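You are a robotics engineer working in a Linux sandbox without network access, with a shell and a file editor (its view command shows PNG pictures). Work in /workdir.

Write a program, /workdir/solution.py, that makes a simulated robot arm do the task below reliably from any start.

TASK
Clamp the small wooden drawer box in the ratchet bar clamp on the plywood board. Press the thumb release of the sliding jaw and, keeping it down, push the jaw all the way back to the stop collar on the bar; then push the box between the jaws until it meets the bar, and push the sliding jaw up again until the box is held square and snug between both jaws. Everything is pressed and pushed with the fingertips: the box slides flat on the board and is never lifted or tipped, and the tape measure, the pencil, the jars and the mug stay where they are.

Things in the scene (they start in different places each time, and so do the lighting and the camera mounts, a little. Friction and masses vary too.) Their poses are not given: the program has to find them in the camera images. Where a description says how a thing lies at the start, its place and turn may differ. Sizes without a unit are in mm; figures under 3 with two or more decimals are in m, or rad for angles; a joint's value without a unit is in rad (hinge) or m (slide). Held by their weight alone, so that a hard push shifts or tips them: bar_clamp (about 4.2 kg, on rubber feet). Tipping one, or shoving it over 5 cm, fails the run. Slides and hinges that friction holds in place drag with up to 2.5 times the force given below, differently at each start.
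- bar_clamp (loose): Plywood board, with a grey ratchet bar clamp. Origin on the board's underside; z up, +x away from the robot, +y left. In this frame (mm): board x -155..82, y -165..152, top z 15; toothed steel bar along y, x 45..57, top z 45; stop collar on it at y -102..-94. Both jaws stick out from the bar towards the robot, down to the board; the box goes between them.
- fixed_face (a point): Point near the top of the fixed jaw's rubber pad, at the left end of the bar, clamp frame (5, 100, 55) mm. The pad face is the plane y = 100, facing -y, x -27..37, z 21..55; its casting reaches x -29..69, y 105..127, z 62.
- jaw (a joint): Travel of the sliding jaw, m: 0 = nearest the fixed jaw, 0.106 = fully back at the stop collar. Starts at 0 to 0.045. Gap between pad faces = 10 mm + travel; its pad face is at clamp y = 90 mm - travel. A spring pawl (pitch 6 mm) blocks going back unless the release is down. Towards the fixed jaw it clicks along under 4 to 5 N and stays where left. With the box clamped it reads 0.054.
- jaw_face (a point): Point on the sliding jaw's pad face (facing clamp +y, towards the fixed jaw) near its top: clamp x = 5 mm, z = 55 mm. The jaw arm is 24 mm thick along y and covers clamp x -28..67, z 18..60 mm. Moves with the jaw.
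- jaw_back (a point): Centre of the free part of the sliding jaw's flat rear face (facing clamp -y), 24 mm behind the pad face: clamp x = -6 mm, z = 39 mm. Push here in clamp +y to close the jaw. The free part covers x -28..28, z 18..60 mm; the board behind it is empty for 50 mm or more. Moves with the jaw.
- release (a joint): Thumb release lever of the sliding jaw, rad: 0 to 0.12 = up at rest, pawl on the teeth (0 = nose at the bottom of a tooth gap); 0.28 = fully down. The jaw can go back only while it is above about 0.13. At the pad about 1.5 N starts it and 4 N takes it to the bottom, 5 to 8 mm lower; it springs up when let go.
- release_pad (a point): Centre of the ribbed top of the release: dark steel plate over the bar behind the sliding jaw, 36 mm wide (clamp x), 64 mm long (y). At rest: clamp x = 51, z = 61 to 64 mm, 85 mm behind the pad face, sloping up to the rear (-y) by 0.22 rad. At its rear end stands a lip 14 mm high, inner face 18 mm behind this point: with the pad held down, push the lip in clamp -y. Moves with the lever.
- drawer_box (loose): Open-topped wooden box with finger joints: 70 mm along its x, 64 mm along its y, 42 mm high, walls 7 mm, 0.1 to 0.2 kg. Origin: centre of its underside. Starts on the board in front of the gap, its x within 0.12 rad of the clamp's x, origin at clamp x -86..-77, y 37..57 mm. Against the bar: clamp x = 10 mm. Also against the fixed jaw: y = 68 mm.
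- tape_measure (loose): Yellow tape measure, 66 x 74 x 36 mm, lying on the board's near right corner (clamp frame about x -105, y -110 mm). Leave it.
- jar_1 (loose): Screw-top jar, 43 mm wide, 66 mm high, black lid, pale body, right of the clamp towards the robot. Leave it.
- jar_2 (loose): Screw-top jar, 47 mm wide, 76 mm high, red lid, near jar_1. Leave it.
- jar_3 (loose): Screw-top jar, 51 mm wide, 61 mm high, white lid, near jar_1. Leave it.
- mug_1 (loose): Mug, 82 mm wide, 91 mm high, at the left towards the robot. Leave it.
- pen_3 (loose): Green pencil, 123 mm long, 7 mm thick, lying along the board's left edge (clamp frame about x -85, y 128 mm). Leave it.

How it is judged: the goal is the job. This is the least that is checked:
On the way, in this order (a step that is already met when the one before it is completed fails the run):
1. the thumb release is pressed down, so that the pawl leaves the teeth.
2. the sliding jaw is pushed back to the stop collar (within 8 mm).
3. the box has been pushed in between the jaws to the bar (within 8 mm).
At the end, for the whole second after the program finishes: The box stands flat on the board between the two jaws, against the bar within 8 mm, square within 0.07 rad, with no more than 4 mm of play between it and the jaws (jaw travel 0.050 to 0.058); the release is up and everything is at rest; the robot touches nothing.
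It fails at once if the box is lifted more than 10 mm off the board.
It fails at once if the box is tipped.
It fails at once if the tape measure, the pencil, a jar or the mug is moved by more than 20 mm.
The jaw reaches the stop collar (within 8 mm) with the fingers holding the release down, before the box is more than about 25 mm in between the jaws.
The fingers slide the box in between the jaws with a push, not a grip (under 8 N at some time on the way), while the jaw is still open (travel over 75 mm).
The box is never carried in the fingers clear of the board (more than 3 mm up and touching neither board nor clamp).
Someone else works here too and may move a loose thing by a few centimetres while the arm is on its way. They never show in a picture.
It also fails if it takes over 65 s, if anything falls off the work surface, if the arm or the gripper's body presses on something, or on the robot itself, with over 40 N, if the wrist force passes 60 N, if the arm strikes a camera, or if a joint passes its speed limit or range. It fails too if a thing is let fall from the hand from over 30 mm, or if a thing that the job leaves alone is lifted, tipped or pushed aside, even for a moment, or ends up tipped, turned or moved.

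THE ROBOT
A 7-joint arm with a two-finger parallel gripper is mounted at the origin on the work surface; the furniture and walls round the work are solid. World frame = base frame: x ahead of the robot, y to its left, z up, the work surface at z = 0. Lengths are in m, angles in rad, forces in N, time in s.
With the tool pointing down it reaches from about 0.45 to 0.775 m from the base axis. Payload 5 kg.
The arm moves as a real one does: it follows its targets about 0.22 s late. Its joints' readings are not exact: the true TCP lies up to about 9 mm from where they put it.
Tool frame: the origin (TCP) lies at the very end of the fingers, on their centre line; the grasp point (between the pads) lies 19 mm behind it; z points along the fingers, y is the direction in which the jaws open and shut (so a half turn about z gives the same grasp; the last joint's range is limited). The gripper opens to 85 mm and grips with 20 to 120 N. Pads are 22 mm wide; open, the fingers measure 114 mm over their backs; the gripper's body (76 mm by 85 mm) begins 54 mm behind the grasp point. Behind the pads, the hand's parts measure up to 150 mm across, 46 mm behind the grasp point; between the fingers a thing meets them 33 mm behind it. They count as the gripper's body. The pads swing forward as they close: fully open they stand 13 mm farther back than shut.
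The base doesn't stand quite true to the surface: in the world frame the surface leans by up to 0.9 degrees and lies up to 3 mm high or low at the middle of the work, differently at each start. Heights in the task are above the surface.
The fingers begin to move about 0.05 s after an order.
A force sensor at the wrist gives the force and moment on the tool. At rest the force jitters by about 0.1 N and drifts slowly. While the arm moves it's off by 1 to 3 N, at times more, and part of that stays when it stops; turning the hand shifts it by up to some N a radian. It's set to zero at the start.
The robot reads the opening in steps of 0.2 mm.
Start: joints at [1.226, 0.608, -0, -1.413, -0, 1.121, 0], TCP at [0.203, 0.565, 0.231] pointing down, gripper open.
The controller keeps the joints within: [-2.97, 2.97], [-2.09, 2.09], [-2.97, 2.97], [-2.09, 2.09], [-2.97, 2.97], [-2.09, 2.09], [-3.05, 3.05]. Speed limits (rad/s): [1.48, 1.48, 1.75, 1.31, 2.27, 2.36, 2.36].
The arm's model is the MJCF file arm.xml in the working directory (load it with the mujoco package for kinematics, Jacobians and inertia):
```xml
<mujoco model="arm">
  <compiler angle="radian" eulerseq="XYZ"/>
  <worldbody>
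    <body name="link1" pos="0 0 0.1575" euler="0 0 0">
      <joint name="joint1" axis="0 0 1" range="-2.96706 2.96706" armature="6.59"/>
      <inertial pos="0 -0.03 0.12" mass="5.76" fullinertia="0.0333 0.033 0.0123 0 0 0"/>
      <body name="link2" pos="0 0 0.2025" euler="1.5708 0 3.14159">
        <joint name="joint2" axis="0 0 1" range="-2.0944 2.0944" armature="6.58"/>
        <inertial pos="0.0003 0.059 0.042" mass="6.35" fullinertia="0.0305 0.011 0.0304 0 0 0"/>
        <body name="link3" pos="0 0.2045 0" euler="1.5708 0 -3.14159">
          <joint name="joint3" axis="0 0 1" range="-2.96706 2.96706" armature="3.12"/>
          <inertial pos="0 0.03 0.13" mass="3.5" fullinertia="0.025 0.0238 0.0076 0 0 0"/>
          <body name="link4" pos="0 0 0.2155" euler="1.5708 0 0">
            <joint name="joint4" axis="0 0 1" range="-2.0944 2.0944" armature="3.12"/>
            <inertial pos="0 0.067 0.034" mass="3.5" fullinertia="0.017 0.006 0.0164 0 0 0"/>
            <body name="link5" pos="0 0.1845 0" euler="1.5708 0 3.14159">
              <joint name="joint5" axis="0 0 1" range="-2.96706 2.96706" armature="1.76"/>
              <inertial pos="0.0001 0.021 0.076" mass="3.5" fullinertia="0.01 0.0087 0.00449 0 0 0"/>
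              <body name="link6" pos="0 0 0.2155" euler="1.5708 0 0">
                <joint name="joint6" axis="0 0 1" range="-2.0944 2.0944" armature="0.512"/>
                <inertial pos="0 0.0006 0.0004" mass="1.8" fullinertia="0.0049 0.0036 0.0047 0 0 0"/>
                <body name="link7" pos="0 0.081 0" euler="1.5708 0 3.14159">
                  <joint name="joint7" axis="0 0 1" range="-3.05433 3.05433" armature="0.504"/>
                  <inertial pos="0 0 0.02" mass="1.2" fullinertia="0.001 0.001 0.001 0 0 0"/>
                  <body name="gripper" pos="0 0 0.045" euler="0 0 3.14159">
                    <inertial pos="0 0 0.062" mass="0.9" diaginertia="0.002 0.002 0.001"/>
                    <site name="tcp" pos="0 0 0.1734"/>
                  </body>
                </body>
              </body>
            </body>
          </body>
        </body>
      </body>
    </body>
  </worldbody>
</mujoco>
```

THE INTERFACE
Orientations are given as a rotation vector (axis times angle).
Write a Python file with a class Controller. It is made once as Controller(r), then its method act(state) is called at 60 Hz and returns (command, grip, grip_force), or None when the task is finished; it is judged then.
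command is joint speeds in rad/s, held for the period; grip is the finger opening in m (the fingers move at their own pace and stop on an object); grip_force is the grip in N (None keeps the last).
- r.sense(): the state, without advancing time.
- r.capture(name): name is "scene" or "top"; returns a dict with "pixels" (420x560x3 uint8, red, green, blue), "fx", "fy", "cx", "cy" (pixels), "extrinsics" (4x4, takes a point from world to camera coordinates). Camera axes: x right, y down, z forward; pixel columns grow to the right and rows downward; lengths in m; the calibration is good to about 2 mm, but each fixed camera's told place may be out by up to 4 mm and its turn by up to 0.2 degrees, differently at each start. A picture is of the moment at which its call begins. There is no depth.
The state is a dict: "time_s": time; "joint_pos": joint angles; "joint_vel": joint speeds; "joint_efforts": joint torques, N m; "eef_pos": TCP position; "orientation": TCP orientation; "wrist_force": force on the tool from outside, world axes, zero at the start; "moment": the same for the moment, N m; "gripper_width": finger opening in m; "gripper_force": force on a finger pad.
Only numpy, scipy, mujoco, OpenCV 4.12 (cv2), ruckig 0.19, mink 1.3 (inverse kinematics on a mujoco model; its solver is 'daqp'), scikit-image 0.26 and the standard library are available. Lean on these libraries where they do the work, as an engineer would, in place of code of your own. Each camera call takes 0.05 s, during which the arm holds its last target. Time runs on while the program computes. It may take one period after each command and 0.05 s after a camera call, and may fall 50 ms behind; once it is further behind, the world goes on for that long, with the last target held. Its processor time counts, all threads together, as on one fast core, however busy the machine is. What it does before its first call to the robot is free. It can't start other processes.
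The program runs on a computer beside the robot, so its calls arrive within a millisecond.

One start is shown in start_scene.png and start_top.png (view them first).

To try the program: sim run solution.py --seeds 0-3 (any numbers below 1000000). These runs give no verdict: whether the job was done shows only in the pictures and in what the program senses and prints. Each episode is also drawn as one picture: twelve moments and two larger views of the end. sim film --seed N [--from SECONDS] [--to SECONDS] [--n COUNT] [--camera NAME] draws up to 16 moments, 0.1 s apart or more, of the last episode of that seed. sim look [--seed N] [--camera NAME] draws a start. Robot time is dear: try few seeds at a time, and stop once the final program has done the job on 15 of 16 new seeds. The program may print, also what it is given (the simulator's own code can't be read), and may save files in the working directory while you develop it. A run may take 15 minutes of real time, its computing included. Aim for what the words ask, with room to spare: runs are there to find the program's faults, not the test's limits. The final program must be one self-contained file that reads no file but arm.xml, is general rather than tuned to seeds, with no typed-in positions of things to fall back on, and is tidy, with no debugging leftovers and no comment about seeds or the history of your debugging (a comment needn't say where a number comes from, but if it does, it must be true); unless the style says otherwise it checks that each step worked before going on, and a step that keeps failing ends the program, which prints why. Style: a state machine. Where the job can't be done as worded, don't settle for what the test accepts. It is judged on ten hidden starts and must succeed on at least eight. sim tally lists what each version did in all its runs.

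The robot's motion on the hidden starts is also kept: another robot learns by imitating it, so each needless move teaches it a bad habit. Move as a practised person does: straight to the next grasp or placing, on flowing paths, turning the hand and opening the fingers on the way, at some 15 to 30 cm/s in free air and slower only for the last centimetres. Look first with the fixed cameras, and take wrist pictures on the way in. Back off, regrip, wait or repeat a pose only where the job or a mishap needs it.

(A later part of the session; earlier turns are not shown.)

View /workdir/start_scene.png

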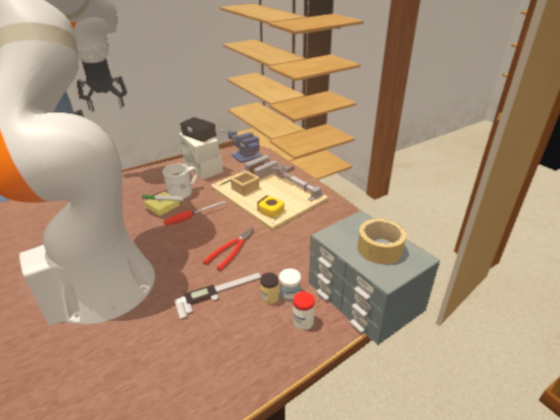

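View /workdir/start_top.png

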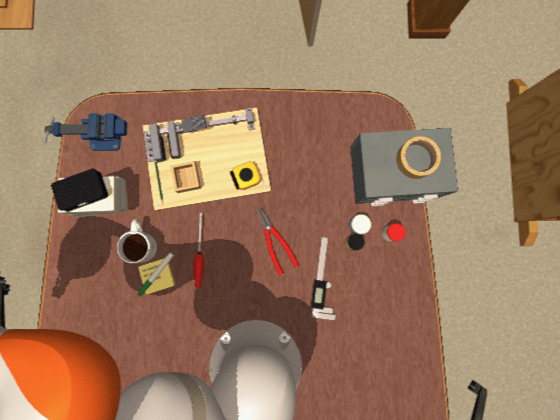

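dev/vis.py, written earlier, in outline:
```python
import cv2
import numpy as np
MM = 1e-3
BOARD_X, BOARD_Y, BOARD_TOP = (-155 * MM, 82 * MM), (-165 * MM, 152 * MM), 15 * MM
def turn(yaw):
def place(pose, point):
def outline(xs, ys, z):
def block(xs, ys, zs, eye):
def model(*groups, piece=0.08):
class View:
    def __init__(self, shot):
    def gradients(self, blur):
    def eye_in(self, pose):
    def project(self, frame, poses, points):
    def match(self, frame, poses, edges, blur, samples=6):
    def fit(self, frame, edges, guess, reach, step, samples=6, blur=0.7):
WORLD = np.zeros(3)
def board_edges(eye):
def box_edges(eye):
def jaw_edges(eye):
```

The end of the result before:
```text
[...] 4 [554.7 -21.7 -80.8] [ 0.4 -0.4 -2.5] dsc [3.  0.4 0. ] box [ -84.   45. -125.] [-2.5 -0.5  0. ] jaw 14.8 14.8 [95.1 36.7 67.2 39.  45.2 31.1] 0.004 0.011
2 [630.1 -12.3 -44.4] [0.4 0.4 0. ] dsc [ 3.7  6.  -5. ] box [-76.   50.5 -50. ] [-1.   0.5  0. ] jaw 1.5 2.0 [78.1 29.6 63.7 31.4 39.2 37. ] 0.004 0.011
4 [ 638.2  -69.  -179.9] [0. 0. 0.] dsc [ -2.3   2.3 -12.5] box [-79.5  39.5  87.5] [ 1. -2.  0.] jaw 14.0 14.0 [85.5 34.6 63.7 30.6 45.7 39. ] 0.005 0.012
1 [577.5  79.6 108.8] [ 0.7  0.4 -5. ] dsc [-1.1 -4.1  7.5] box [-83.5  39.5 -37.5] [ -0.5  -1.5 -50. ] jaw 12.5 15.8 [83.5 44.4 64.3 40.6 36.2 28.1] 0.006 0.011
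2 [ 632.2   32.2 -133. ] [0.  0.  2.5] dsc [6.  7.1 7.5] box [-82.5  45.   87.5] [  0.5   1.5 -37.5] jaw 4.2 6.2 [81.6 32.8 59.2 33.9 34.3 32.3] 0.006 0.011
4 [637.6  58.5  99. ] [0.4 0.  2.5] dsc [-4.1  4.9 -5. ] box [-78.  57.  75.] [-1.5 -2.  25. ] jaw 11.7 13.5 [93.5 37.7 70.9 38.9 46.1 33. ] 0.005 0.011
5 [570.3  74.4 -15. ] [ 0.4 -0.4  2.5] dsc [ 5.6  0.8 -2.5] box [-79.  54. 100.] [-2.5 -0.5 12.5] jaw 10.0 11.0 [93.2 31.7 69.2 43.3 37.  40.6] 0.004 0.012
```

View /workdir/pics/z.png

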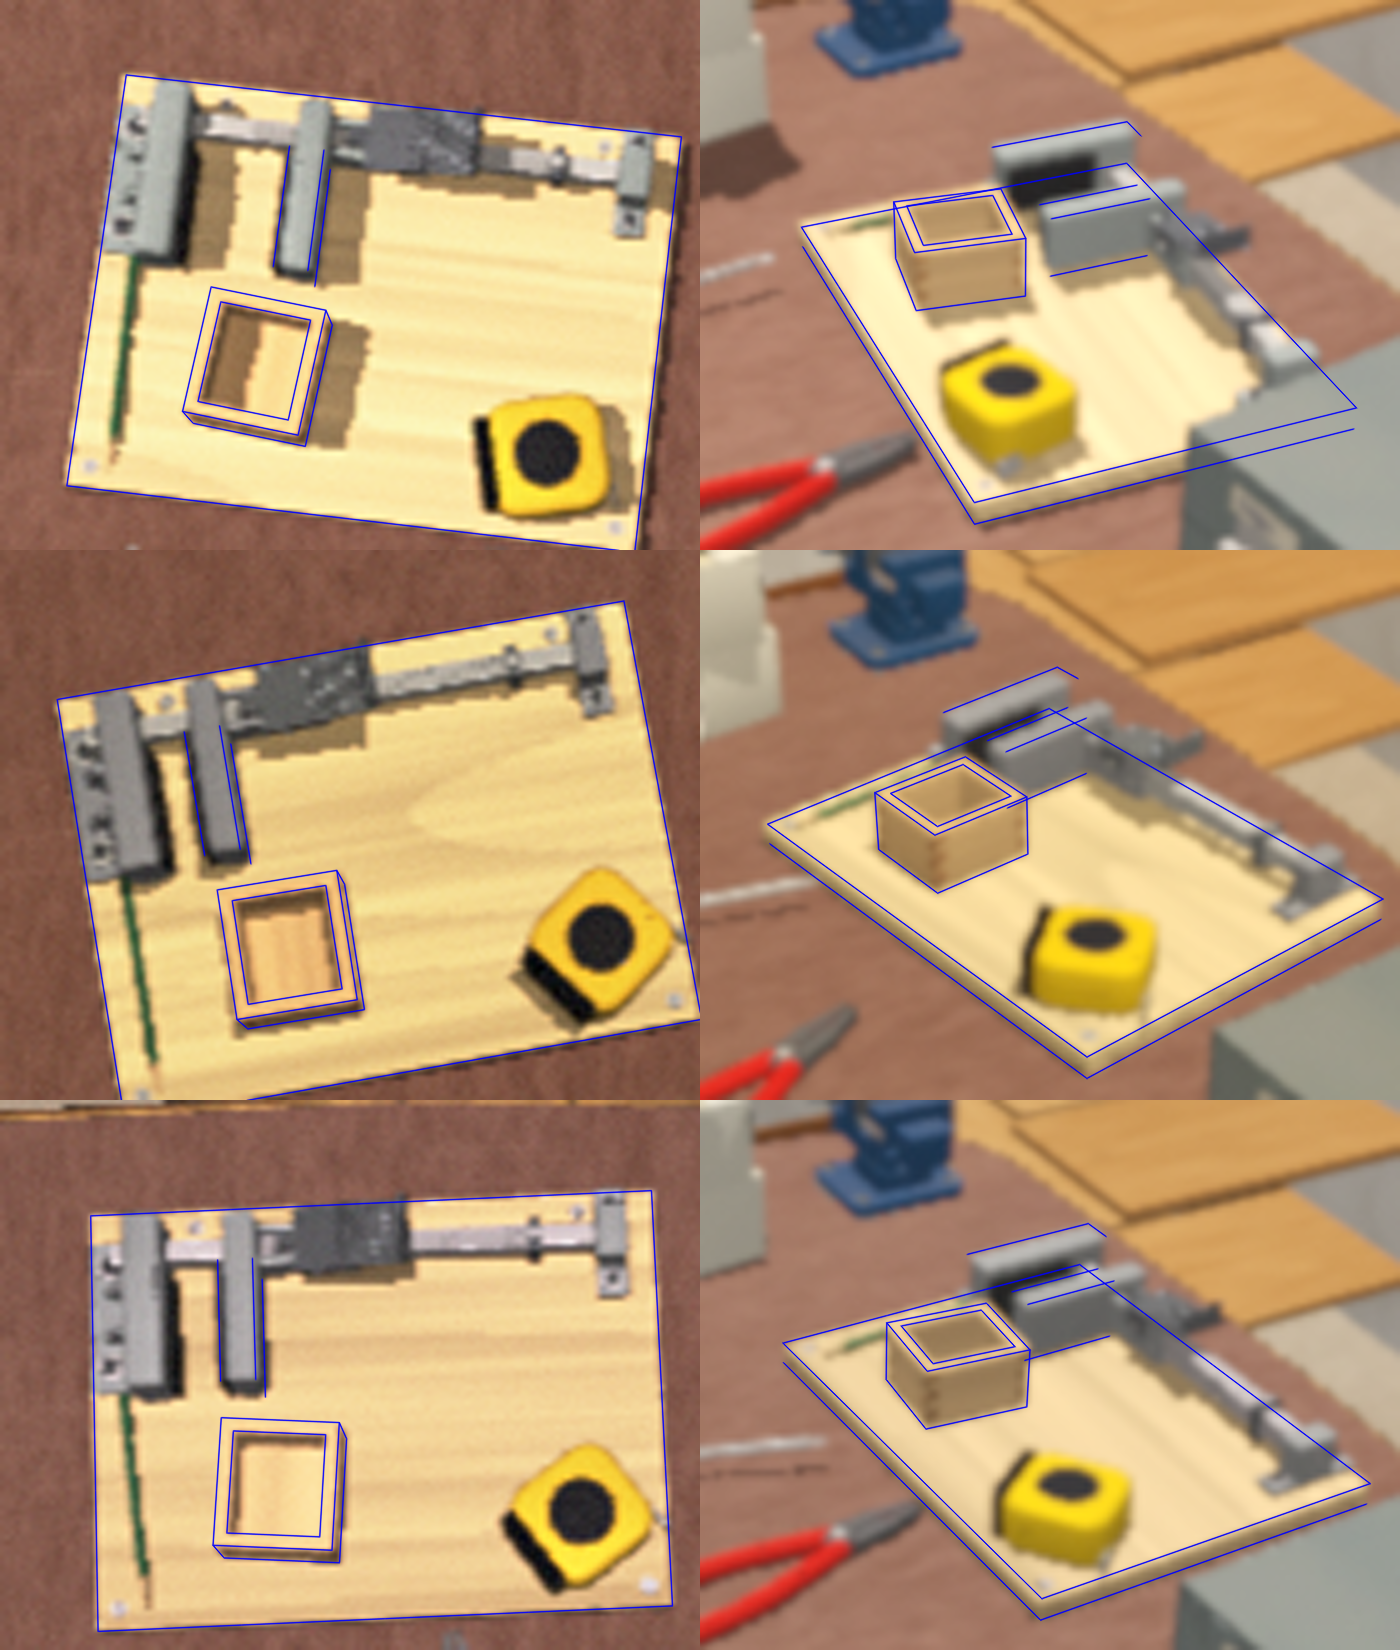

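```bash
cd /workdir; cat > dev/stack.py <<'E'
import pickle,glob,sys
sys.path.insert(0,'dev')
from vis import *
ims=[]
for f in sorted(glob.glob('data/g*.pkl')):
    d=pickle.load(open(f,'rb'));P=[];X=[];row=[]
    for n,(u0,u1,v0,v1) in (('top',(20,140,140,240)),('scene',(160,240,100,160))):
        v=View(d[n][0]);m=(cv2.GaussianBlur(v.pixels,(0,0),1.5).max(-1)[v0:v1,u0:u1]<72).astype(np.uint8)
        m=cv2.morphologyEx(m,cv2.MORPH_OPEN,np.ones((9,9)))
        k,l,st,c=cv2.connectedComponentsWithStats(m)
        if k<2: break
        i=1+st[1:,4].argmax();P.append(v.matrix);X.append(c[i]+[u0,v0])
    else:
        h=cv2.triangulatePoints(P[0],P[1],X[0],X[1]);print((h[:3,0]/h[3,0]).round(3))
    ims.append(np.hstack([d['top'][0]['pixels'][70:300,20:330],d['scene'][0]['pixels'][40:270,70:380]]))
cv2.imwrite('pics/z.png',np.vstack([np.hstack(ims[i:i+3]) for i in range(0,12,3)])[:,:,::-1])
E
python3 dev/stack.py
```

View /workdir/pics/z.png

```text
[0.459 0.417 0.154]
[0.46  0.423 0.147]
[0.456 0.414 0.148]
[0.457 0.419 0.148]
[0.459 0.416 0.154]
[0.46  0.417 0.154]
[0.458 0.418 0.154]
[0.452 0.417 0.142]
[0.462 0.42  0.15 ]
```

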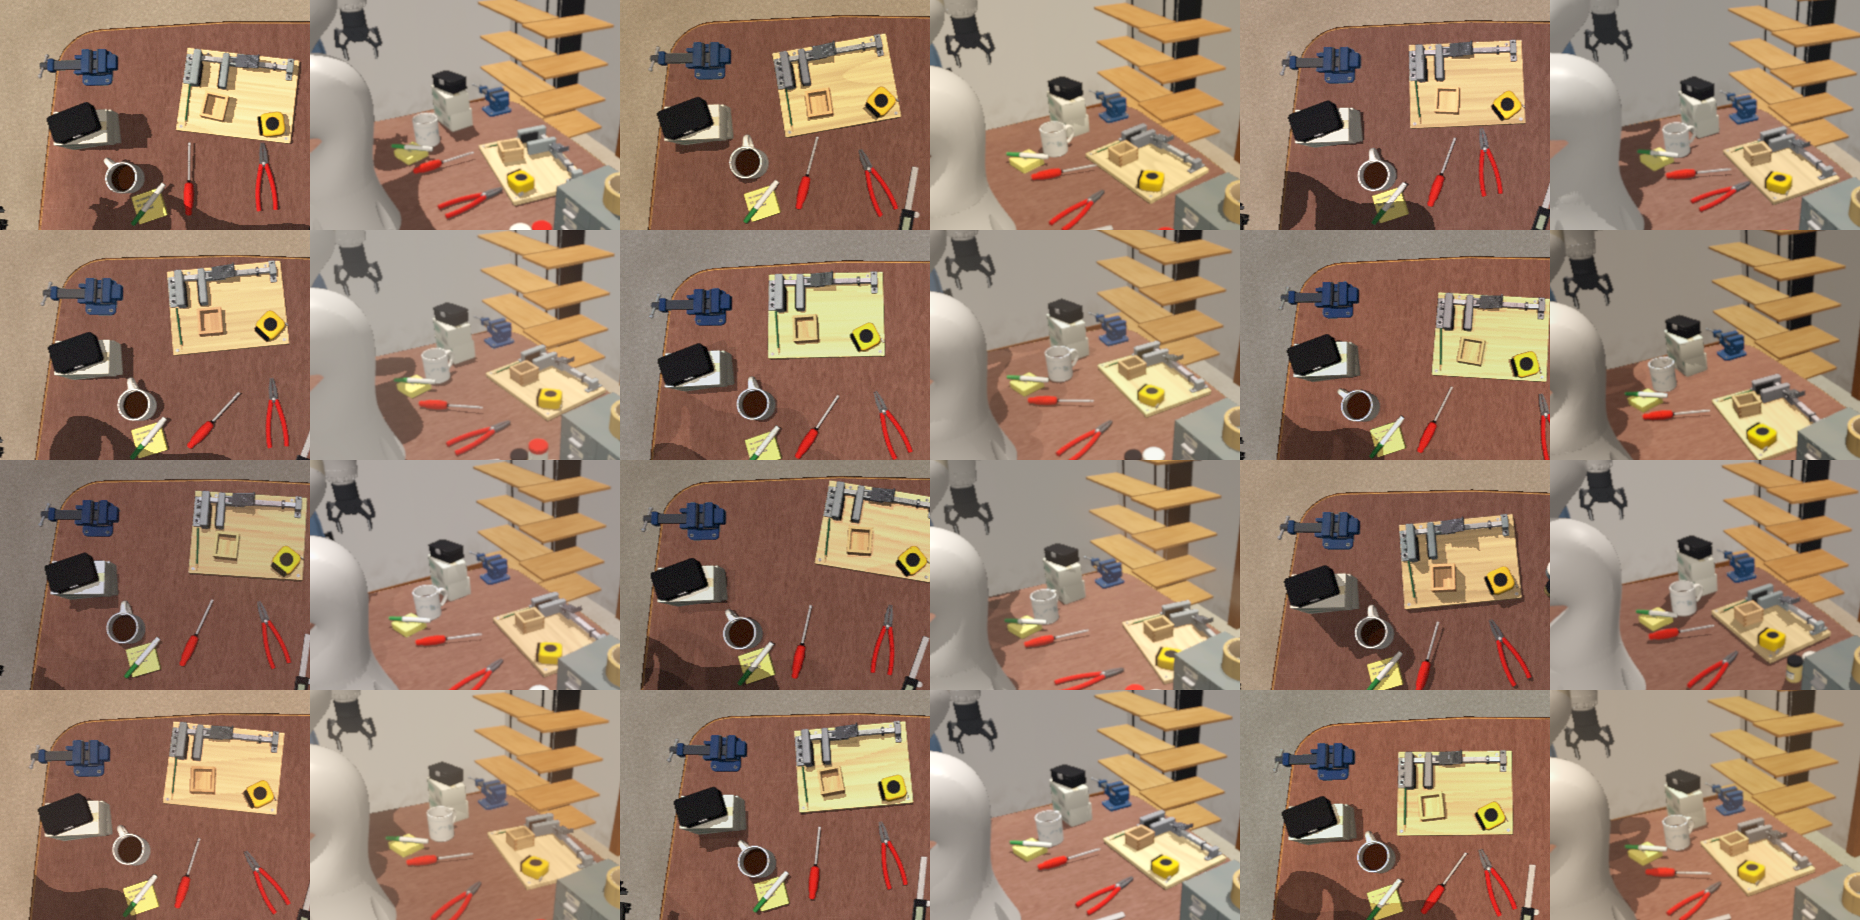

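```bash
cd /workdir; cat > solution.py <<'E'
"""Clamp the drawer box in the ratchet bar clamp, using only the fingertips.

The cameras find the clamp, its jaw and the box by matching their edges. Each
push then ends on the wrist force, and each hard stop tells where the fingers
really are on the clamp. Units are m, rad, N and s; `MM` marks millimetres.
"""
import cv2
import mink
import mujoco
import numpy as np
import ruckig
from scipy.interpolate import BSpline

cv2.setNumThreads(1)

MM = 1e-3
DT = 1 / 60
X, Y, Z = np.eye(3)
WORLD = np.zeros(3)

# The clamp, in its own frame. The sliding jaw's figures are for zero travel.
BOARD_X, BOARD_Y, BOARD_TOP = (-155 * MM, 82 * MM), (-165 * MM, 152 * MM), 15 * MM
CASTING_X, CASTING_Y, CASTING_TOP = (-29 * MM, 69 * MM), (105 * MM, 127 * MM), 62 * MM
BAR_X = 45 * MM
FIXED_FACE_Y = 100 * MM
JAW_END_X, JAW_Z = -28 * MM, (18 * MM, 60 * MM)
JAW_FACE_Y, JAW_BACK_Y, JAW_PUSH_X = 90 * MM, 66 * MM, -6 * MM
RELEASE = np.array([51, 5, 62]) * MM
LIP_Y = RELEASE[1] - 18 * MM
OPEN_TRAVEL, CLAMPED_TRAVEL = 106 * MM, 54 * MM

# The box.
BOX_HALF = np.array([35, 32]) * MM
BOX_WALL, BOX_TOP = 7 * MM, BOARD_TOP + 42 * MM

# The hand. The fingers open along the bar throughout.
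FINGER_HALF_X, FINGER_HALF_Y = 11 * MM, 8 * MM
PUSH_OPENING = 28 * MM
JOINT_SPEEDS = np.array([1.48, 1.48, 1.75, 1.31, 2.27, 2.36, 2.36])


# ---------------------------------------------------------------- geometry

def turn(yaw):
    c, s = np.cos(yaw), np.sin(yaw)
    return np.array([[c, -s, 0], [s, c, 0], [0, 0, 1]])


def to_parent(pose, point):
    """A point of the frame with planar pose (x, y, yaw), in the parent frame."""
    return np.asarray(point) @ turn(pose[2]).T + [pose[0], pose[1], 0]


def to_local(pose, point):
    return (np.asarray(point) - [pose[0], pose[1], 0]) @ turn(pose[2])


def outline(xs, ys, z):
    """Edges of a level rectangle, anticlockwise: -y, +x, +y and -x side."""
    corners = [(xs[0], ys[0], z), (xs[1], ys[0], z), (xs[1], ys[1], z), (xs[0], ys[1], z)]
    return [(corners[i], corners[(i + 1) % 4]) for i in range(4)]


def block(xs, ys, zs, eye):
    """Far top, near top, foot and side edges of an upright block seen from `eye`.

    Each edge has the block (for the near top edges, its top) on its left.
    """
    facing = [eye[1] < ys[0], eye[0] > xs[1], eye[1] > ys[1], eye[0] < xs[0]]
    top, bottom = outline(xs, ys, zs[1]), outline(xs, ys, zs[0])
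    far = [top[i] for i in range(4) if not facing[i]]
    near = [top[i] for i in range(4) if facing[i]]
    feet = [bottom[i] for i in range(4) if facing[i]]
    sides = [(top[i][0], bottom[i][0])[::1 if facing[i] else -1]
             for i in range(4) if facing[i] != facing[i - 1]]
    return far, near, feet, sides


# ------------------------------------------------------------------ vision

def edge_model(*groups):
    """Edges cut into short pieces, from (edges, cue) pairs.

    A cue weighs how much brighter, redder and yellower an edge's left side is.
    """
    pieces, cues = [], []
    for edges, cue in groups:
        for a, b in edges:
            count = max(1, round(np.linalg.norm(np.subtract(b, a)) / (80 * MM)))
            ends = np.linspace(a, b, count + 1)
            pieces += zip(ends, ends[1:])
            cues += [cue] * count
    return np.array(pieces), np.array(cues, np.float32)


def board_from_above():
    return edge_model((outline(BOARD_X, BOARD_Y, BOARD_TOP), (1, -2, 1)))


def board_from_side(eye):
    far, near, feet, _ = block(BOARD_X, BOARD_Y, (0, BOARD_TOP), eye)
    casting = block(CASTING_X, CASTING_Y, (BOARD_TOP, CASTING_TOP), eye)[0]
    return edge_model((far + feet, (0.2, -3, 2)), (near, (0.5, 0, 0)), (casting, (0, -2, -2)))


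def box_model(eye):
    (x, y), (inner_x, inner_y) = BOX_HALF, BOX_HALF - BOX_WALL
    far, near, feet, sides = block((-x, x), (-y, y), (BOARD_TOP, BOX_TOP), eye)
    hollow = outline((-inner_x, inner_x), (-inner_y, inner_y), BOX_TOP)
    return edge_model((far, (0.3, 2, 3)), (near, (1, 0, 0)),
                      (feet + sides, (-0.3, 2, 3)), (hollow, (-1, 0, 0)))


def jaw_model(eye):
    """The long edges of the sliding jaw's grey arm, without its pad."""
    arm = block((JAW_END_X, BAR_X - 5 * MM), (JAW_BACK_Y, JAW_FACE_Y - 5 * MM), JAW_Z, eye)
    far, near, feet, _ = ([(a, b) for a, b in edges if a[1] == b[1]] for edges in arm)
    return edge_model((far + feet, (0, 0, -3)), (near, (1, 0, 0)))


def log_colours(pixels):
    """Brightness, redness and yellowness; shadows barely change the last two."""
    red, green, blue = cv2.split(cv2.log(pixels + 40))
    return cv2.merge([green, red - green, green - blue])


class View:
    """One picture, and the search for modelled things in it."""

    def __init__(self, shot):
        lens = np.array([[shot["fx"], 0, shot["cx"]], [0, shot["fy"], shot["cy"]], [0, 0, 1]])
        self.matrix = lens @ shot["extrinsics"][:3]
        self.eye = np.linalg.inv(shot["extrinsics"])[:3, 3]
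        self.colours = log_colours(cv2.GaussianBlur(shot["pixels"].astype(np.float32), (0, 0), 0.7))
        self.gradients = [cv2.Sobel(self.colours, -1, dx, 1 - dx, ksize=1) for dx in (1, 0)]

    def project(self, frame, poses, points):
        """Pixel columns and rows of `points` for each of `poses`, given in `frame`."""
        axes = self.matrix[:, :3] @ turn(frame[2])
        origin = self.matrix @ [frame[0], frame[1], 0, 1]
        c, s = np.cos(poses[:, 2:]), np.sin(poses[:, 2:])
        x = c * points[:, 0] - s * points[:, 1] + poses[:, :1]
        y = s * points[:, 0] + c * points[:, 1] + poses[:, 1:2]
        u, v, w = (a[0] * x + a[1] * y + (a[2] * points[:, 2] + o) for a, o in zip(axes, origin))
        return (u / w).astype(np.float32), (v / w).astype(np.float32)

    def match(self, frame, poses, model):
        """How well the model's edges show at each of `poses`."""
        edges, cues = model
        u, v = self.project(frame, poses, edges.reshape(-1, 3))
        du, dv = u[:, 1::2] - u[:, ::2], v[:, 1::2] - v[:, ::2]
        along = np.linspace(0.12, 0.88, 6, dtype=np.float32)
        u = (u[:, ::2, None] + du[..., None] * along).reshape(len(poses), -1)
        v = (v[:, ::2, None] + dv[..., None] * along).reshape(len(poses), -1)
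        gx, gy = (cv2.resize(cv2.remap(g, u, v, cv2.INTER_LINEAR), (len(edges), len(poses)),
                             interpolation=cv2.INTER_AREA) for g in self.gradients)
        length = np.hypot(du, dv)
        contrast = ((gx * dv[..., None] - gy * du[..., None]) * cues).sum(-1) / length
        weight = length.mean(0)
        return contrast / np.sqrt(np.abs(contrast) + 0.05) @ weight / weight.sum()

    def fit(self, frame, model, guess, reach, step):
        """Coarse-to-fine search within `reach` of `guess`: (pose, score)."""
        pose, reach, step = (np.array(a, float) for a in (guess, reach, step))
        for _ in range(4):
            axes = [np.arange(-n, n + 1) * d for n, d in zip(np.round(reach / step), step)]
            poses = pose + np.stack(np.meshgrid(*axes), -1).reshape(-1, 3)
            scores = self.match(frame, poses, model)
            pose = poses[scores.argmax()]
            reach, step = np.minimum(reach, step), step / 2
        return pose, scores.max()

    def find_board(self):
        """Rough pose of the board-sized yellow patch within the arm's reach, or None."""
        cell = 3 * MM
        xs, ys = np.arange(0.25, 0.9, cell), np.arange(-0.6, 0.6, cell)
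        grid = np.stack(np.meshgrid(xs, ys, [BOARD_TOP]), -1).reshape(-1, 3)
        u, v = (a.reshape(len(ys), -1) for a in self.project(WORLD, np.zeros((1, 3)), grid))
        yellow = cv2.remap(self.colours, u, v, cv2.INTER_LINEAR)[..., 2]
        mask = (yellow > np.median(yellow) + 0.08).astype(np.uint8)
        mask = cv2.morphologyEx(mask, cv2.MORPH_OPEN, np.ones((4, 4)))
        mask = cv2.morphologyEx(mask, cv2.MORPH_CLOSE, np.ones((9, 9)))
        for contour in cv2.findContours(mask, cv2.RETR_EXTERNAL, cv2.CHAIN_APPROX_SIMPLE)[0]:
            centre, size, angle = cv2.minAreaRect(contour)
            if np.allclose(np.sort(size) * cell, [np.ptp(BOARD_X), np.ptp(BOARD_Y)], atol=45 * MM):
                yaw = np.radians((angle + (180 if size[0] > size[1] else 90)) % 180 - 90)
                middle = turn(yaw)[:2, :2] @ [np.mean(BOARD_X), np.mean(BOARD_Y)]
                return np.append([xs[0], ys[0]] + np.array(centre) * cell - middle, yaw)
        return None

    def find_jaw(self, clamp):
        pose, score = self.fit(clamp, jaw_model(to_local(clamp, self.eye)), (0, -OPEN_TRAVEL / 2, 0),
                               (0, OPEN_TRAVEL / 2 + 4 * MM, 0), (1, 2 * MM, 1))
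        return -pose[1], score

    def find_box(self, clamp, guess):
        return self.fit(clamp, box_model(to_local(clamp, self.eye)), guess,
                        (52 * MM, 52 * MM, 0.3), (4 * MM, 4 * MM, 0.1))


# ------------------------------------------------------------------ motion

class Arm:
    """Turns a fingertip target with the hand pointing down into joint speeds."""

    def __init__(self, state):
        model = mujoco.MjModel.from_xml_path("arm.xml")
        self.joints = mink.Configuration(model, np.array(state["joint_pos"]))
        self.tip = mink.FrameTask("tcp", "site", position_cost=1.0, orientation_cost=0.5)
        self.elbow = mink.PostureTask(model, cost=[0, 0, 0.05, 0, 0, 0, 0])
        self.elbow.set_target_from_configuration(self.joints)
        speeds = {model.joint(i).name: 0.7 * speed for i, speed in enumerate(JOINT_SPEEDS)}
        self.limits = [mink.ConfigurationLimit(model), mink.VelocityLimit(model, speeds)]
        start = self.joints.get_transform_frame_to_world("tcp", "site")
        self.target = start.translation().copy()
        self.yaw = np.arctan2(*start.rotation().as_matrix()[[1, 0], 0])

    def command(self):
        rotation = mink.SO3.from_matrix(turn(self.yaw) @ np.diag([1.0, -1.0, -1.0]))
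        self.tip.set_target(mink.SE3.from_rotation_and_translation(rotation, self.target))
        speeds = mink.solve_ik(self.joints, [self.tip, self.elbow], DT, "daqp", 1e-6, limits=self.limits)
        self.joints.integrate_inplace(speeds, DT)
        return speeds


def glide(points, top_speed, start_speed, end_speed):
    """Points, one per period, on the smooth curve that `points` control, with the share done."""
    degree = min(2, len(points) - 1)
    knots = np.r_[[0] * degree, np.linspace(0, 1, len(points) - degree + 1), [1] * degree]
    curve = BSpline(knots, np.array(points), degree)(np.linspace(0, 1, 400))
    distance = np.r_[0, np.cumsum(np.linalg.norm(np.diff(curve, axis=0), axis=1))]
    move, profile = ruckig.InputParameter(1), ruckig.Trajectory(1)
    move.current_position, move.current_velocity = [0], [start_speed]
    move.target_position, move.target_velocity = [distance[-1]], [end_speed]
    move.max_velocity, move.max_acceleration, move.max_jerk = [top_speed], [0.9], [9.0]
    ruckig.Ruckig(1).calculate(move, profile)
    for time in np.linspace(0, profile.duration, 1 + max(1, round(profile.duration / DT)))[1:]:
        done = profile.at_time(time)[0][0]
        yield np.array([np.interp(done, distance, axis) for axis in curve.T]), done / distance[-1]


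# ----------------------------------------------------------- state machine

class Controller:
    def __init__(self, r):
        self.robot = r
        self.state = r.sense()
        self.arm = Arm(self.state)
        self.opening = self.state["gripper_width"]
        self.offset = np.zeros(3)
        self.bias = np.zeros(3)
        self.speed = 0
        self.steps = self.run()

    def act(self, state):
        self.state = state
        if next(self.steps, "end") == "end":
            return None
        return self.arm.command(), self.opening, 40

    def world(self, p):
        return to_parent(self.clamp, p + self.offset)

    def local(self, p):
        return to_local(self.clamp, p) - self.offset

    @property
    def tip(self):
        return self.local(self.state["eef_pos"])

    @property
    def force(self):
        return (self.state["wrist_force"] - self.bias) @ turn(self.clamp[2])

    def move(self, points, top, end):
        yaw = self.arm.yaw
        for p, share in glide([self.arm.target] + [self.world(np.array(p)) for p in points], top, self.speed, end):
            self.arm.target = p
            s = min(1, share / 0.9)
            self.arm.yaw = yaw + (self.clamp[2] - yaw) * s * s * (3 - 2 * s)
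            yield
        self.speed = end

    def push(self, d, dist, slow_from, fast, slow, limit, hold=None):
        start = self.tip
        while (self.tip - start) @ d < dist:
            if -self.force @ d > limit:
                t = self.local(self.arm.target)
                self.arm.target = self.world(t - d * ((t - self.tip) @ d) * 0.7)
                self.speed = 0
                return True
            left = slow_from - (self.local(self.arm.target) - start) @ d
            want = min(fast, slow + 4 * max(0, left))
            self.speed = min(want, self.speed + 0.3 * DT)
            v = d * self.speed
            if hold:
                v = v + Z * np.clip(0.0004 * (self.force[2] - hold), -0.01, 0.01)
            self.arm.target = self.arm.target + turn(self.clamp[2]) @ v * DT
            yield
        return False

    def wait(self, t):
        for _ in range(int(t / DT)):
            yield

    def run(self):
        top = View(self.robot.capture("top"))
        self.clamp, _ = top.fit(WORLD, board_from_above(), top.find_board(), (.018, .018, .04), (.003, .003, .02))
        travel, _ = top.find_jaw(self.clamp)
        self.opening = 0
        pad = RELEASE - Y * travel + Y * 3 * MM
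        start = self.tip
        mid = start + 0.7 * (pad - start); mid[2] = start[2] + 0.01
        self.phase = 'approach'
        yield from self.move([mid, pad + Z * 0.08, pad + Z * 0.018], 0.3, 0.012)
        self.phase = 'press'
        ok = yield from self.push(-Z, 0.05, 0, 0.012, 0.012, 7)
        print('press', ok, (self.tip * 1e3).round(1), travel)
        yield from self.wait(0.3)
        self.phase = 'open'
        end = LIP_Y - OPEN_TRAVEL + FINGER_HALF_Y
        ok = yield from self.push(-Y, self.tip[1] - end + 0.02, self.tip[1] - end - 0.012, 0.05, 0.01, 20, hold=7)
        print('open', ok, (self.tip * 1e3).round(1), end)
        yield from self.wait(0.3)
        sc = View(self.robot.capture("scene"))
        c2, s2 = sc.fit(WORLD, board_from_side(to_local(self.clamp, sc.eye)), self.clamp, (.018, .018, .04), (.003, .003, .02))
        box, sb = sc.find_box(c2, (-0.08, 0.047, 0))
        print('box', box, sb, sc.find_jaw(c2), c2 - self.clamp)
        self.offset[1] = self.tip[1] - end
        self.opening = PUSH_OPENING
        self.phase = 'tobox'
        t = self.tip
        b = np.array([box[0] - 0.035 - 0.011 - 0.028, box[1], 0.028])
        yield from self.move([t + [0, .004, .045], b + Z * 0.075, b, b + X * 0.03], 0.25, 0.05)
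        self.phase = 'box'
        end = BAR_X - 0.07 - 0.011
        ok = yield from self.push(X, end - self.tip[0] + 0.02, end - self.tip[0] - 0.012, 0.06, 0.01, 6)
        print('bar', ok, (self.tip * 1e3).round(1), end)
        yield from self.wait(0.3)
        self.offset[0] = self.tip[0] - end
        t = self.tip
        self.phase = 'tojaw'
        yield from self.move([t - X * 0.008], 0.1, 0)
        self.opening = 0
        b = np.array([JAW_PUSH_X, JAW_BACK_Y - OPEN_TRAVEL - 0.008 - 0.022, 0.036])
        yield from self.move([t + [-.012, 0, .065], b + Z * 0.06, b, b + Y * 0.016], 0.25, 0.03)
        self.phase = 'close'
        end = JAW_BACK_Y - CLAMPED_TRAVEL - FINGER_HALF_Y
        ok = yield from self.push(Y, end - self.tip[1] + 0.02, end - self.tip[1] - 0.012, 0.04, 0.01, 20)
        print('close', ok, (self.tip * 1e3).round(1), end)
        yield from self.wait(0.3)
        self.phase = 'leave'
        t = self.tip
        yield from self.move([t - Y * 0.015, t + [0, -0.015, 0.1]], 0.25, 0)
        yield from self.wait(0.4)
E
cat > dev/logger.py <<'E'


import pickle, os, time as _t
_Base = Controller
class _R:
    def __init__(s, r): s.r=r; s.shots=[]
    def sense(s): return s.r.sense()
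    def capture(s, n):
        t=s.r.sense()['time_s']; c=s.r.capture(n); s.shots.append((t,n,c)); return c
class Controller(_Base):
    def __init__(s, r):
        s.R=_R(r); super().__init__(s.R); s.log=[]; s.last=None
    def act(s, st):
        out=super().act(st)
        ph=getattr(s,'phase','')
        if EXTRA and ph!=s.last:
            s.R.capture('scene'); s.R.capture('top')
        s.last=ph
        if getattr(s,'clamp',None) is not None:
            s.log.append((st['time_s'],ph,to_local(s.clamp,st['eef_pos']),to_local(s.clamp,s.arm.target),st['wrist_force']@turn(s.clamp[2]),st['gripper_width'],st['moment']@turn(s.clamp[2]),st['eef_pos'],None if out is None else out[0]))
        if out is None:
            n='data/r_%s_%.0f_%.0f.pkl'%(TAG,s.log[0][2][0]*-1e4,s.log[0][2][1]*1e4)
            pickle.dump((s.log,s.R.shots,s.clamp),open(n,'wb')); print(n)
        return out
E
cat > dev/go.sh <<'E'
# go.sh tag seeds extra
cd /workdir; (cat ${SRC:-solution.py}; echo "TAG='$1'; EXTRA=${3:-0}"; cat dev/logger.py) > dev/try.py; sim run dev/try.py --seeds $2
E
cat > dev/plot.py <<'E'
import pickle,sys,cv2,numpy as np
def plot(f,W=1800,H=200):
    L=pickle.load(open(f,'rb'))[0]
    t=np.array([l[0] for l in L]);P=np.array([l[2] for l in L]);T=np.array([l[3] for l in L]);F=np.array([l[4] for l in L])
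    V=np.linalg.norm(np.gradient(np.array([l[7] for l in L]),t,axis=0),axis=1)
    rows=[]
    for D,lo,hi,g in ((F,-30,30,10),(np.c_[P*1e3,V*500],-170,170,50)):
        im=np.full((H,W,3),255,np.uint8);X=(t/t[-1]*(W-1))
        y=lambda v:(hi-v)/(hi-lo)*H
        for k in range(lo//g*g,hi,g): cv2.line(im,(0,int(y(k))),(W,int(y(k))),(215,)*3 if k else (120,)*3);cv2.putText(im,str(k),(0,int(y(k))),0,.35,(0,0,0))
        for s in range(int(t[-1])+1): cv2.putText(im,str(s),(int(s/t[-1]*W),H-3),0,.4,(0,0,0))
        for i in range(1,len(L)):
            if L[i][1]!=L[i-1][1]: cv2.line(im,(int(X[i]),0),(int(X[i]),H),(180,)*3);cv2.putText(im,L[i][1],(int(X[i]),12),0,.45,(0,0,0))
        for k in range(D.shape[1]): cv2.polylines(im,[np.c_[X,y(D[:,k])].astype(np.int32)],False,[(0,0,255),(0,150,0),(255,0,0),(0,0,0)][k],1,cv2.LINE_AA)
        rows.append(im)
    return np.vstack(rows)
fs=sys.argv[1:]
cv2.imwrite('pics/p.png',np.vstack([plot(f,H=350 if len(fs)<3 else 190) for f in fs]))
E
sh dev/go.sh a 0 1; python3 dev/plot.py data/r_a*
```

View /workdir/pics/p.png

```text
seed 0: stopped at 16.10 s: the force at the wrist passed 60 N (16.1 s)
  peaks (forces smoothed over 0.04 s; joint_speed as a share of its limit): {'wrist_N': 69.63, 'joint_speed': 0.61}
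  printed:
    press True [ 51.2 -12.5  66.8] 0.019999999999999997
    open True [  51.1 -112.9   64. ] -0.11099999999999999
    box [-0.079   0.042   0.0125] 0.3480725 (np.float64(0.106), np.float32(0.41161585)) [ 0.003     0.007875 -0.0325  ]
    bar True [-32.5  42.   28. ] -0.036000000000000004
seed 0 drawn, picture: /workdir/pics/film_14_0.png
1 run
Traceback (most recent call last):
  File "/workdir/dev/plot.py", line 18, in <module>
    cv2.imwrite('pics/p.png',np.vstack([plot(f,H=350 if len(fs)<3 else 190) for f in fs]))
                                        ~~~~^^^^^^^^^^^^^^^^^^^^^^^^^^^^^^^
  File "/workdir/dev/plot.py", line 3, in plot
    L=pickle.load(open(f,'rb'))[0]
                  ~~~~^^^^^^^^
FileNotFoundError: [Errno 2] No such file or directory: 'data/r_a*'
```

```text
The path /workdir/pics/p.png does not exist. Please provide a valid path.
```

View /workdir/pics/film_14_0.png

```bash
cd /workdir; sim film --seed 0 --from 14.6 --to 16.1 --n 8 --camera scene
```

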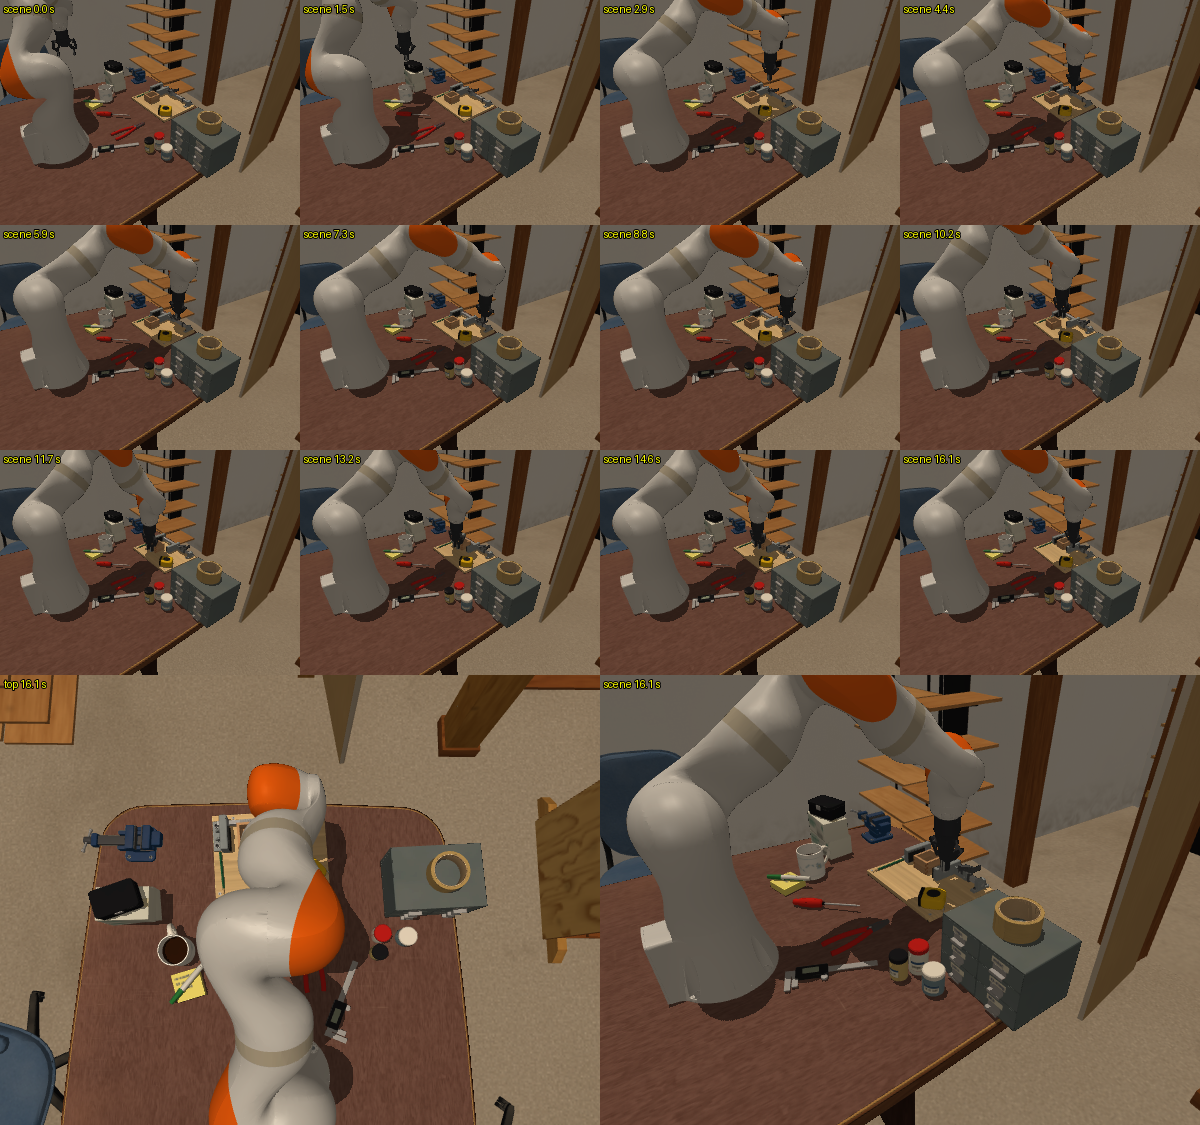

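```text
picture: /workdir/pics/part_0_0.png
```

```bash
cd /workdir; python3 - <<'E'
s=open('solution.py').read()
a=s.index('# ------------------------------------------------------------------ motion')
s=s[:a].replace("from scipy.interpolate import BSpline\n","")+'''# ------------------------------------------------------------------ motion

class Stroke:
    """A straight, jerk-limited displacement, which may end by creeping on at a slow speed."""

    def __init__(self, shift, speed, creep=0.0, creep_speed=0.0):
        self.length = max(np.linalg.norm(shift), creep + 0.1 * MM)
        self.direction = np.asarray(shift) / self.length
        self.creep_speed = creep_speed
        move, self.profile = ruckig.InputParameter(1), ruckig.Trajectory(1)
        move.target_position, move.target_velocity = [self.length - creep], [creep_speed]
        move.max_velocity, move.max_acceleration, move.max_jerk = [speed], [0.9], [7.0]
        ruckig.Ruckig(1).calculate(move, self.profile)
        self.time = self.done = 0.0

    @property
    def left(self):
        return self.length - self.done

    def advance(self):
        self.time += DT
        beyond = max(0.0, self.time - self.profile.duration)
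        done = self.profile.at_time(self.time - beyond)[0][0] + beyond * self.creep_speed
        step, self.done = min(done, self.length) - self.done, min(done, self.length)
        return self.direction * step


class Arm:
    """Moves the fingertips, pointing down, by strokes that overlap into one flowing path."""

    LEAD = 0.12  # commands run this far ahead, which cancels most of the servos' lag

    def __init__(self, state):
        model = mujoco.MjModel.from_xml_path("arm.xml")
        self.joints = mink.Configuration(model, np.array(state["joint_pos"]))
        self.tip = mink.FrameTask("tcp", "site", position_cost=1.0, orientation_cost=0.5)
        self.elbow = mink.PostureTask(model, cost=[0, 0, 0.05, 0, 0, 0, 0])
        self.elbow.set_target_from_configuration(self.joints)
        speeds = {model.joint(i).name: 0.75 * speed for i, speed in enumerate(JOINT_SPEEDS)}
        self.limits = [mink.ConfigurationLimit(model), mink.VelocityLimit(model, speeds)]
        start = self.joints.get_transform_frame_to_world("tcp", "site")
        self.target = start.translation().copy()
        self.yaw = np.arctan2(*start.rotation().as_matrix()[[1, 0], 0])
        self.strokes = []
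        self.twist = Stroke([0.0], 1.0)

    @property
    def goal(self):
        return self.target + sum(stroke.direction * stroke.left for stroke in self.strokes)

    def stroke_to(self, point, *profile):
        self.strokes.append(Stroke(point - self.goal, *profile))
        return self.strokes[-1]

    def turn_to(self, yaw):
        self.twist = Stroke([yaw - self.yaw], 0.7)

    def command(self):
        step = sum((stroke.advance() for stroke in self.strokes), np.zeros(3))
        self.strokes = [stroke for stroke in self.strokes if stroke.left > 1e-6]
        self.target = self.target + step
        self.yaw += self.twist.advance()[0]
        rotation = mink.SO3.from_matrix(turn(self.yaw) @ np.diag([1.0, -1.0, -1.0]))
        self.tip.set_target(mink.SE3.from_rotation_and_translation(rotation, self.target + step * self.LEAD / DT))
        speeds = mink.solve_ik(self.joints, [self.tip, self.elbow], DT, "daqp", 1e-6, limits=self.limits)
        self.joints.integrate_inplace(speeds, DT)
        return speeds


# ----------------------------------------------------------- state machine

class Controller:
    def __init__(self, r):
        self.robot = r
        self.state = r.sense()
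        self.arm = Arm(self.state)
        self.opening = self.state["gripper_width"]
        self.offset = np.zeros(3)
        self.bias = np.zeros(3)
        self.steps = self.run()

    def act(self, state):
        self.state = state
        if next(self.steps, "end") == "end":
            return None
        if np.linalg.norm(state["wrist_force"]) > 35:
            print("ABORT", self.phase, self.tip, self.force)
            return None
        return self.arm.command(), self.opening, 40

    def world(self, p):
        return to_parent(self.clamp, p + self.offset)

    def local(self, p):
        return to_local(self.clamp, p) - self.offset

    @property
    def tip(self):
        return self.local(self.state["eef_pos"])

    @property
    def force(self):
        return (self.state["wrist_force"] - self.bias) @ turn(self.clamp[2])

    def go(self, p, speed, blend=0.0):
        stroke = self.arm.stroke_to(self.world(np.array(p)), speed)
        while stroke.left > blend + 1e-6:
            yield

    def push(self, p, speed, margin, slow, limit, hold=None):
        d = p - self.local(self.arm.goal)
        d /= np.linalg.norm(d)
        stroke = self.arm.stroke_to(self.world(p + d * 0.02), speed, margin + 0.02, slow)
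        while stroke.left > 1e-6:
            if -self.force @ d > limit:
                self.arm.strokes = []
                return True
            if hold:
                self.arm.target[2] += np.clip(0.0004 * (self.force[2] - hold), -0.01, 0.01) * DT
            yield
        return False

    def wait(self, t):
        for _ in range(int(t / DT)):
            yield

    def run(self):
        top = View(self.robot.capture("top"))
        self.clamp, _ = top.fit(WORLD, board_from_above(), top.find_board(), (.018, .018, .04), (.003, .003, .02))
        travel, _ = top.find_jaw(self.clamp)
        self.opening = 0
        pad = RELEASE - Y * travel + Y * 3 * MM
        self.phase = 'approach'
        self.arm.turn_to(self.clamp[2])
        yield from self.go([pad[0], pad[1], self.tip[2]], 0.3, 0.17)
        self.phase = 'press'
        ok = yield from self.push(pad, 0.16, 0.016, 0.012, 7)
        print('press', ok, (self.tip * 1e3).round(1), travel)
        yield from self.wait(0.3)
        self.phase = 'open'
        end = LIP_Y - OPEN_TRAVEL + FINGER_HALF_Y
        t = self.local(self.arm.goal)
        ok = yield from self.push(np.array([t[0], end, t[2]]), 0.05, 0.012, 0.01, 20, hold=7)
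        print('open', ok, (self.tip * 1e3).round(1), end)
        yield from self.wait(0.3)
        sc = View(self.robot.capture("scene"))
        c2, s2 = sc.fit(WORLD, board_from_side(to_local(self.clamp, sc.eye)), self.clamp, (.018, .018, .04), (.003, .003, .02))
        box, sb = sc.find_box(c2, (-0.08, 0.047, 0))
        print('box', box, sb, sc.find_jaw(c2), c2 - self.clamp)
        self.offset[1] = self.tip[1] - end
        self.phase = 'tobox'
        t = self.tip
        yield from self.go([t[0], t[1] + 0.005, 0.1], 0.25, 0.028)
        self.opening = PUSH_OPENING
        b = np.array([box[0] - 0.035 - 0.011 - 0.022, box[1], 0.03])
        yield from self.go([b[0], b[1], 0.1], 0.28, 0.04)
        yield from self.go(b, 0.2, 0.02)
        self.phase = 'box'
        end = BAR_X - 0.07 - 0.011
        ok = yield from self.push(np.array([end, b[1], b[2]]), 0.07, 0.012, 0.01, 6)
        print('bar', ok, (self.tip * 1e3).round(1), end)
        yield from self.wait(0.3)
        self.offset[0] = self.tip[0] - end
        t = self.tip
        self.phase = 'tojaw'
        yield from self.go(t - X * 0.010, 0.1, 0.007)
        yield from self.go([t[0] - 0.01, t[1], 0.09], 0.25, 0.028)
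        self.opening = 0
        b = np.array([JAW_PUSH_X, JAW_BACK_Y - OPEN_TRAVEL - 0.008 - 0.018, 0.038])
        yield from self.go([b[0], b[1], 0.09], 0.25, 0.02)
        yield from self.go(b, 0.2, 0.012)
        self.phase = 'close'
        end = JAW_BACK_Y - CLAMPED_TRAVEL - FINGER_HALF_Y
        ok = yield from self.push(np.array([b[0], end, b[2]]), 0.04, 0.012, 0.01, 20)
        print('close', ok, (self.tip * 1e3).round(1), end)
        yield from self.wait(0.3)
        self.phase = 'leave'
        t = self.tip
        yield from self.go(t - Y * 0.015, 0.1, 0.01)
        yield from self.go(t + [0, -0.015, 0.1], 0.25)
        yield from self.wait(0.3)
        self.phase = 'end'
'''
open('solution.py','w').write(s)
E
sh dev/go.sh a 0 1; python3 dev/plot.py data/r_a*
```

View /workdir/pics/p.png

```text
seed 0: ran (20.62 s)
  peaks (forces smoothed over 0.04 s; joint_speed as a share of its limit): {'wrist_N': 24.07, 'joint_speed': 0.73}
  printed:
    press True [ 51.2 -12.5  66.9] 0.019999999999999997
    open True [  51.2 -112.9   64. ] -0.11099999999999999
    box [-0.079   0.0415  0.0125] 0.3482067 (np.float64(0.1065), np.float32(0.41392094)) [ 0.003     0.007875 -0.0325  ]
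    bar True [-32.6  41.5  30. ] -0.036000000000000004
    close True [ -5.5 -11.   38.1] 0.0040000000000000036
    data/r_a_3848_5396.pkl
seed 0 drawn, picture: /workdir/pics/film_15_0.png
1 run
```

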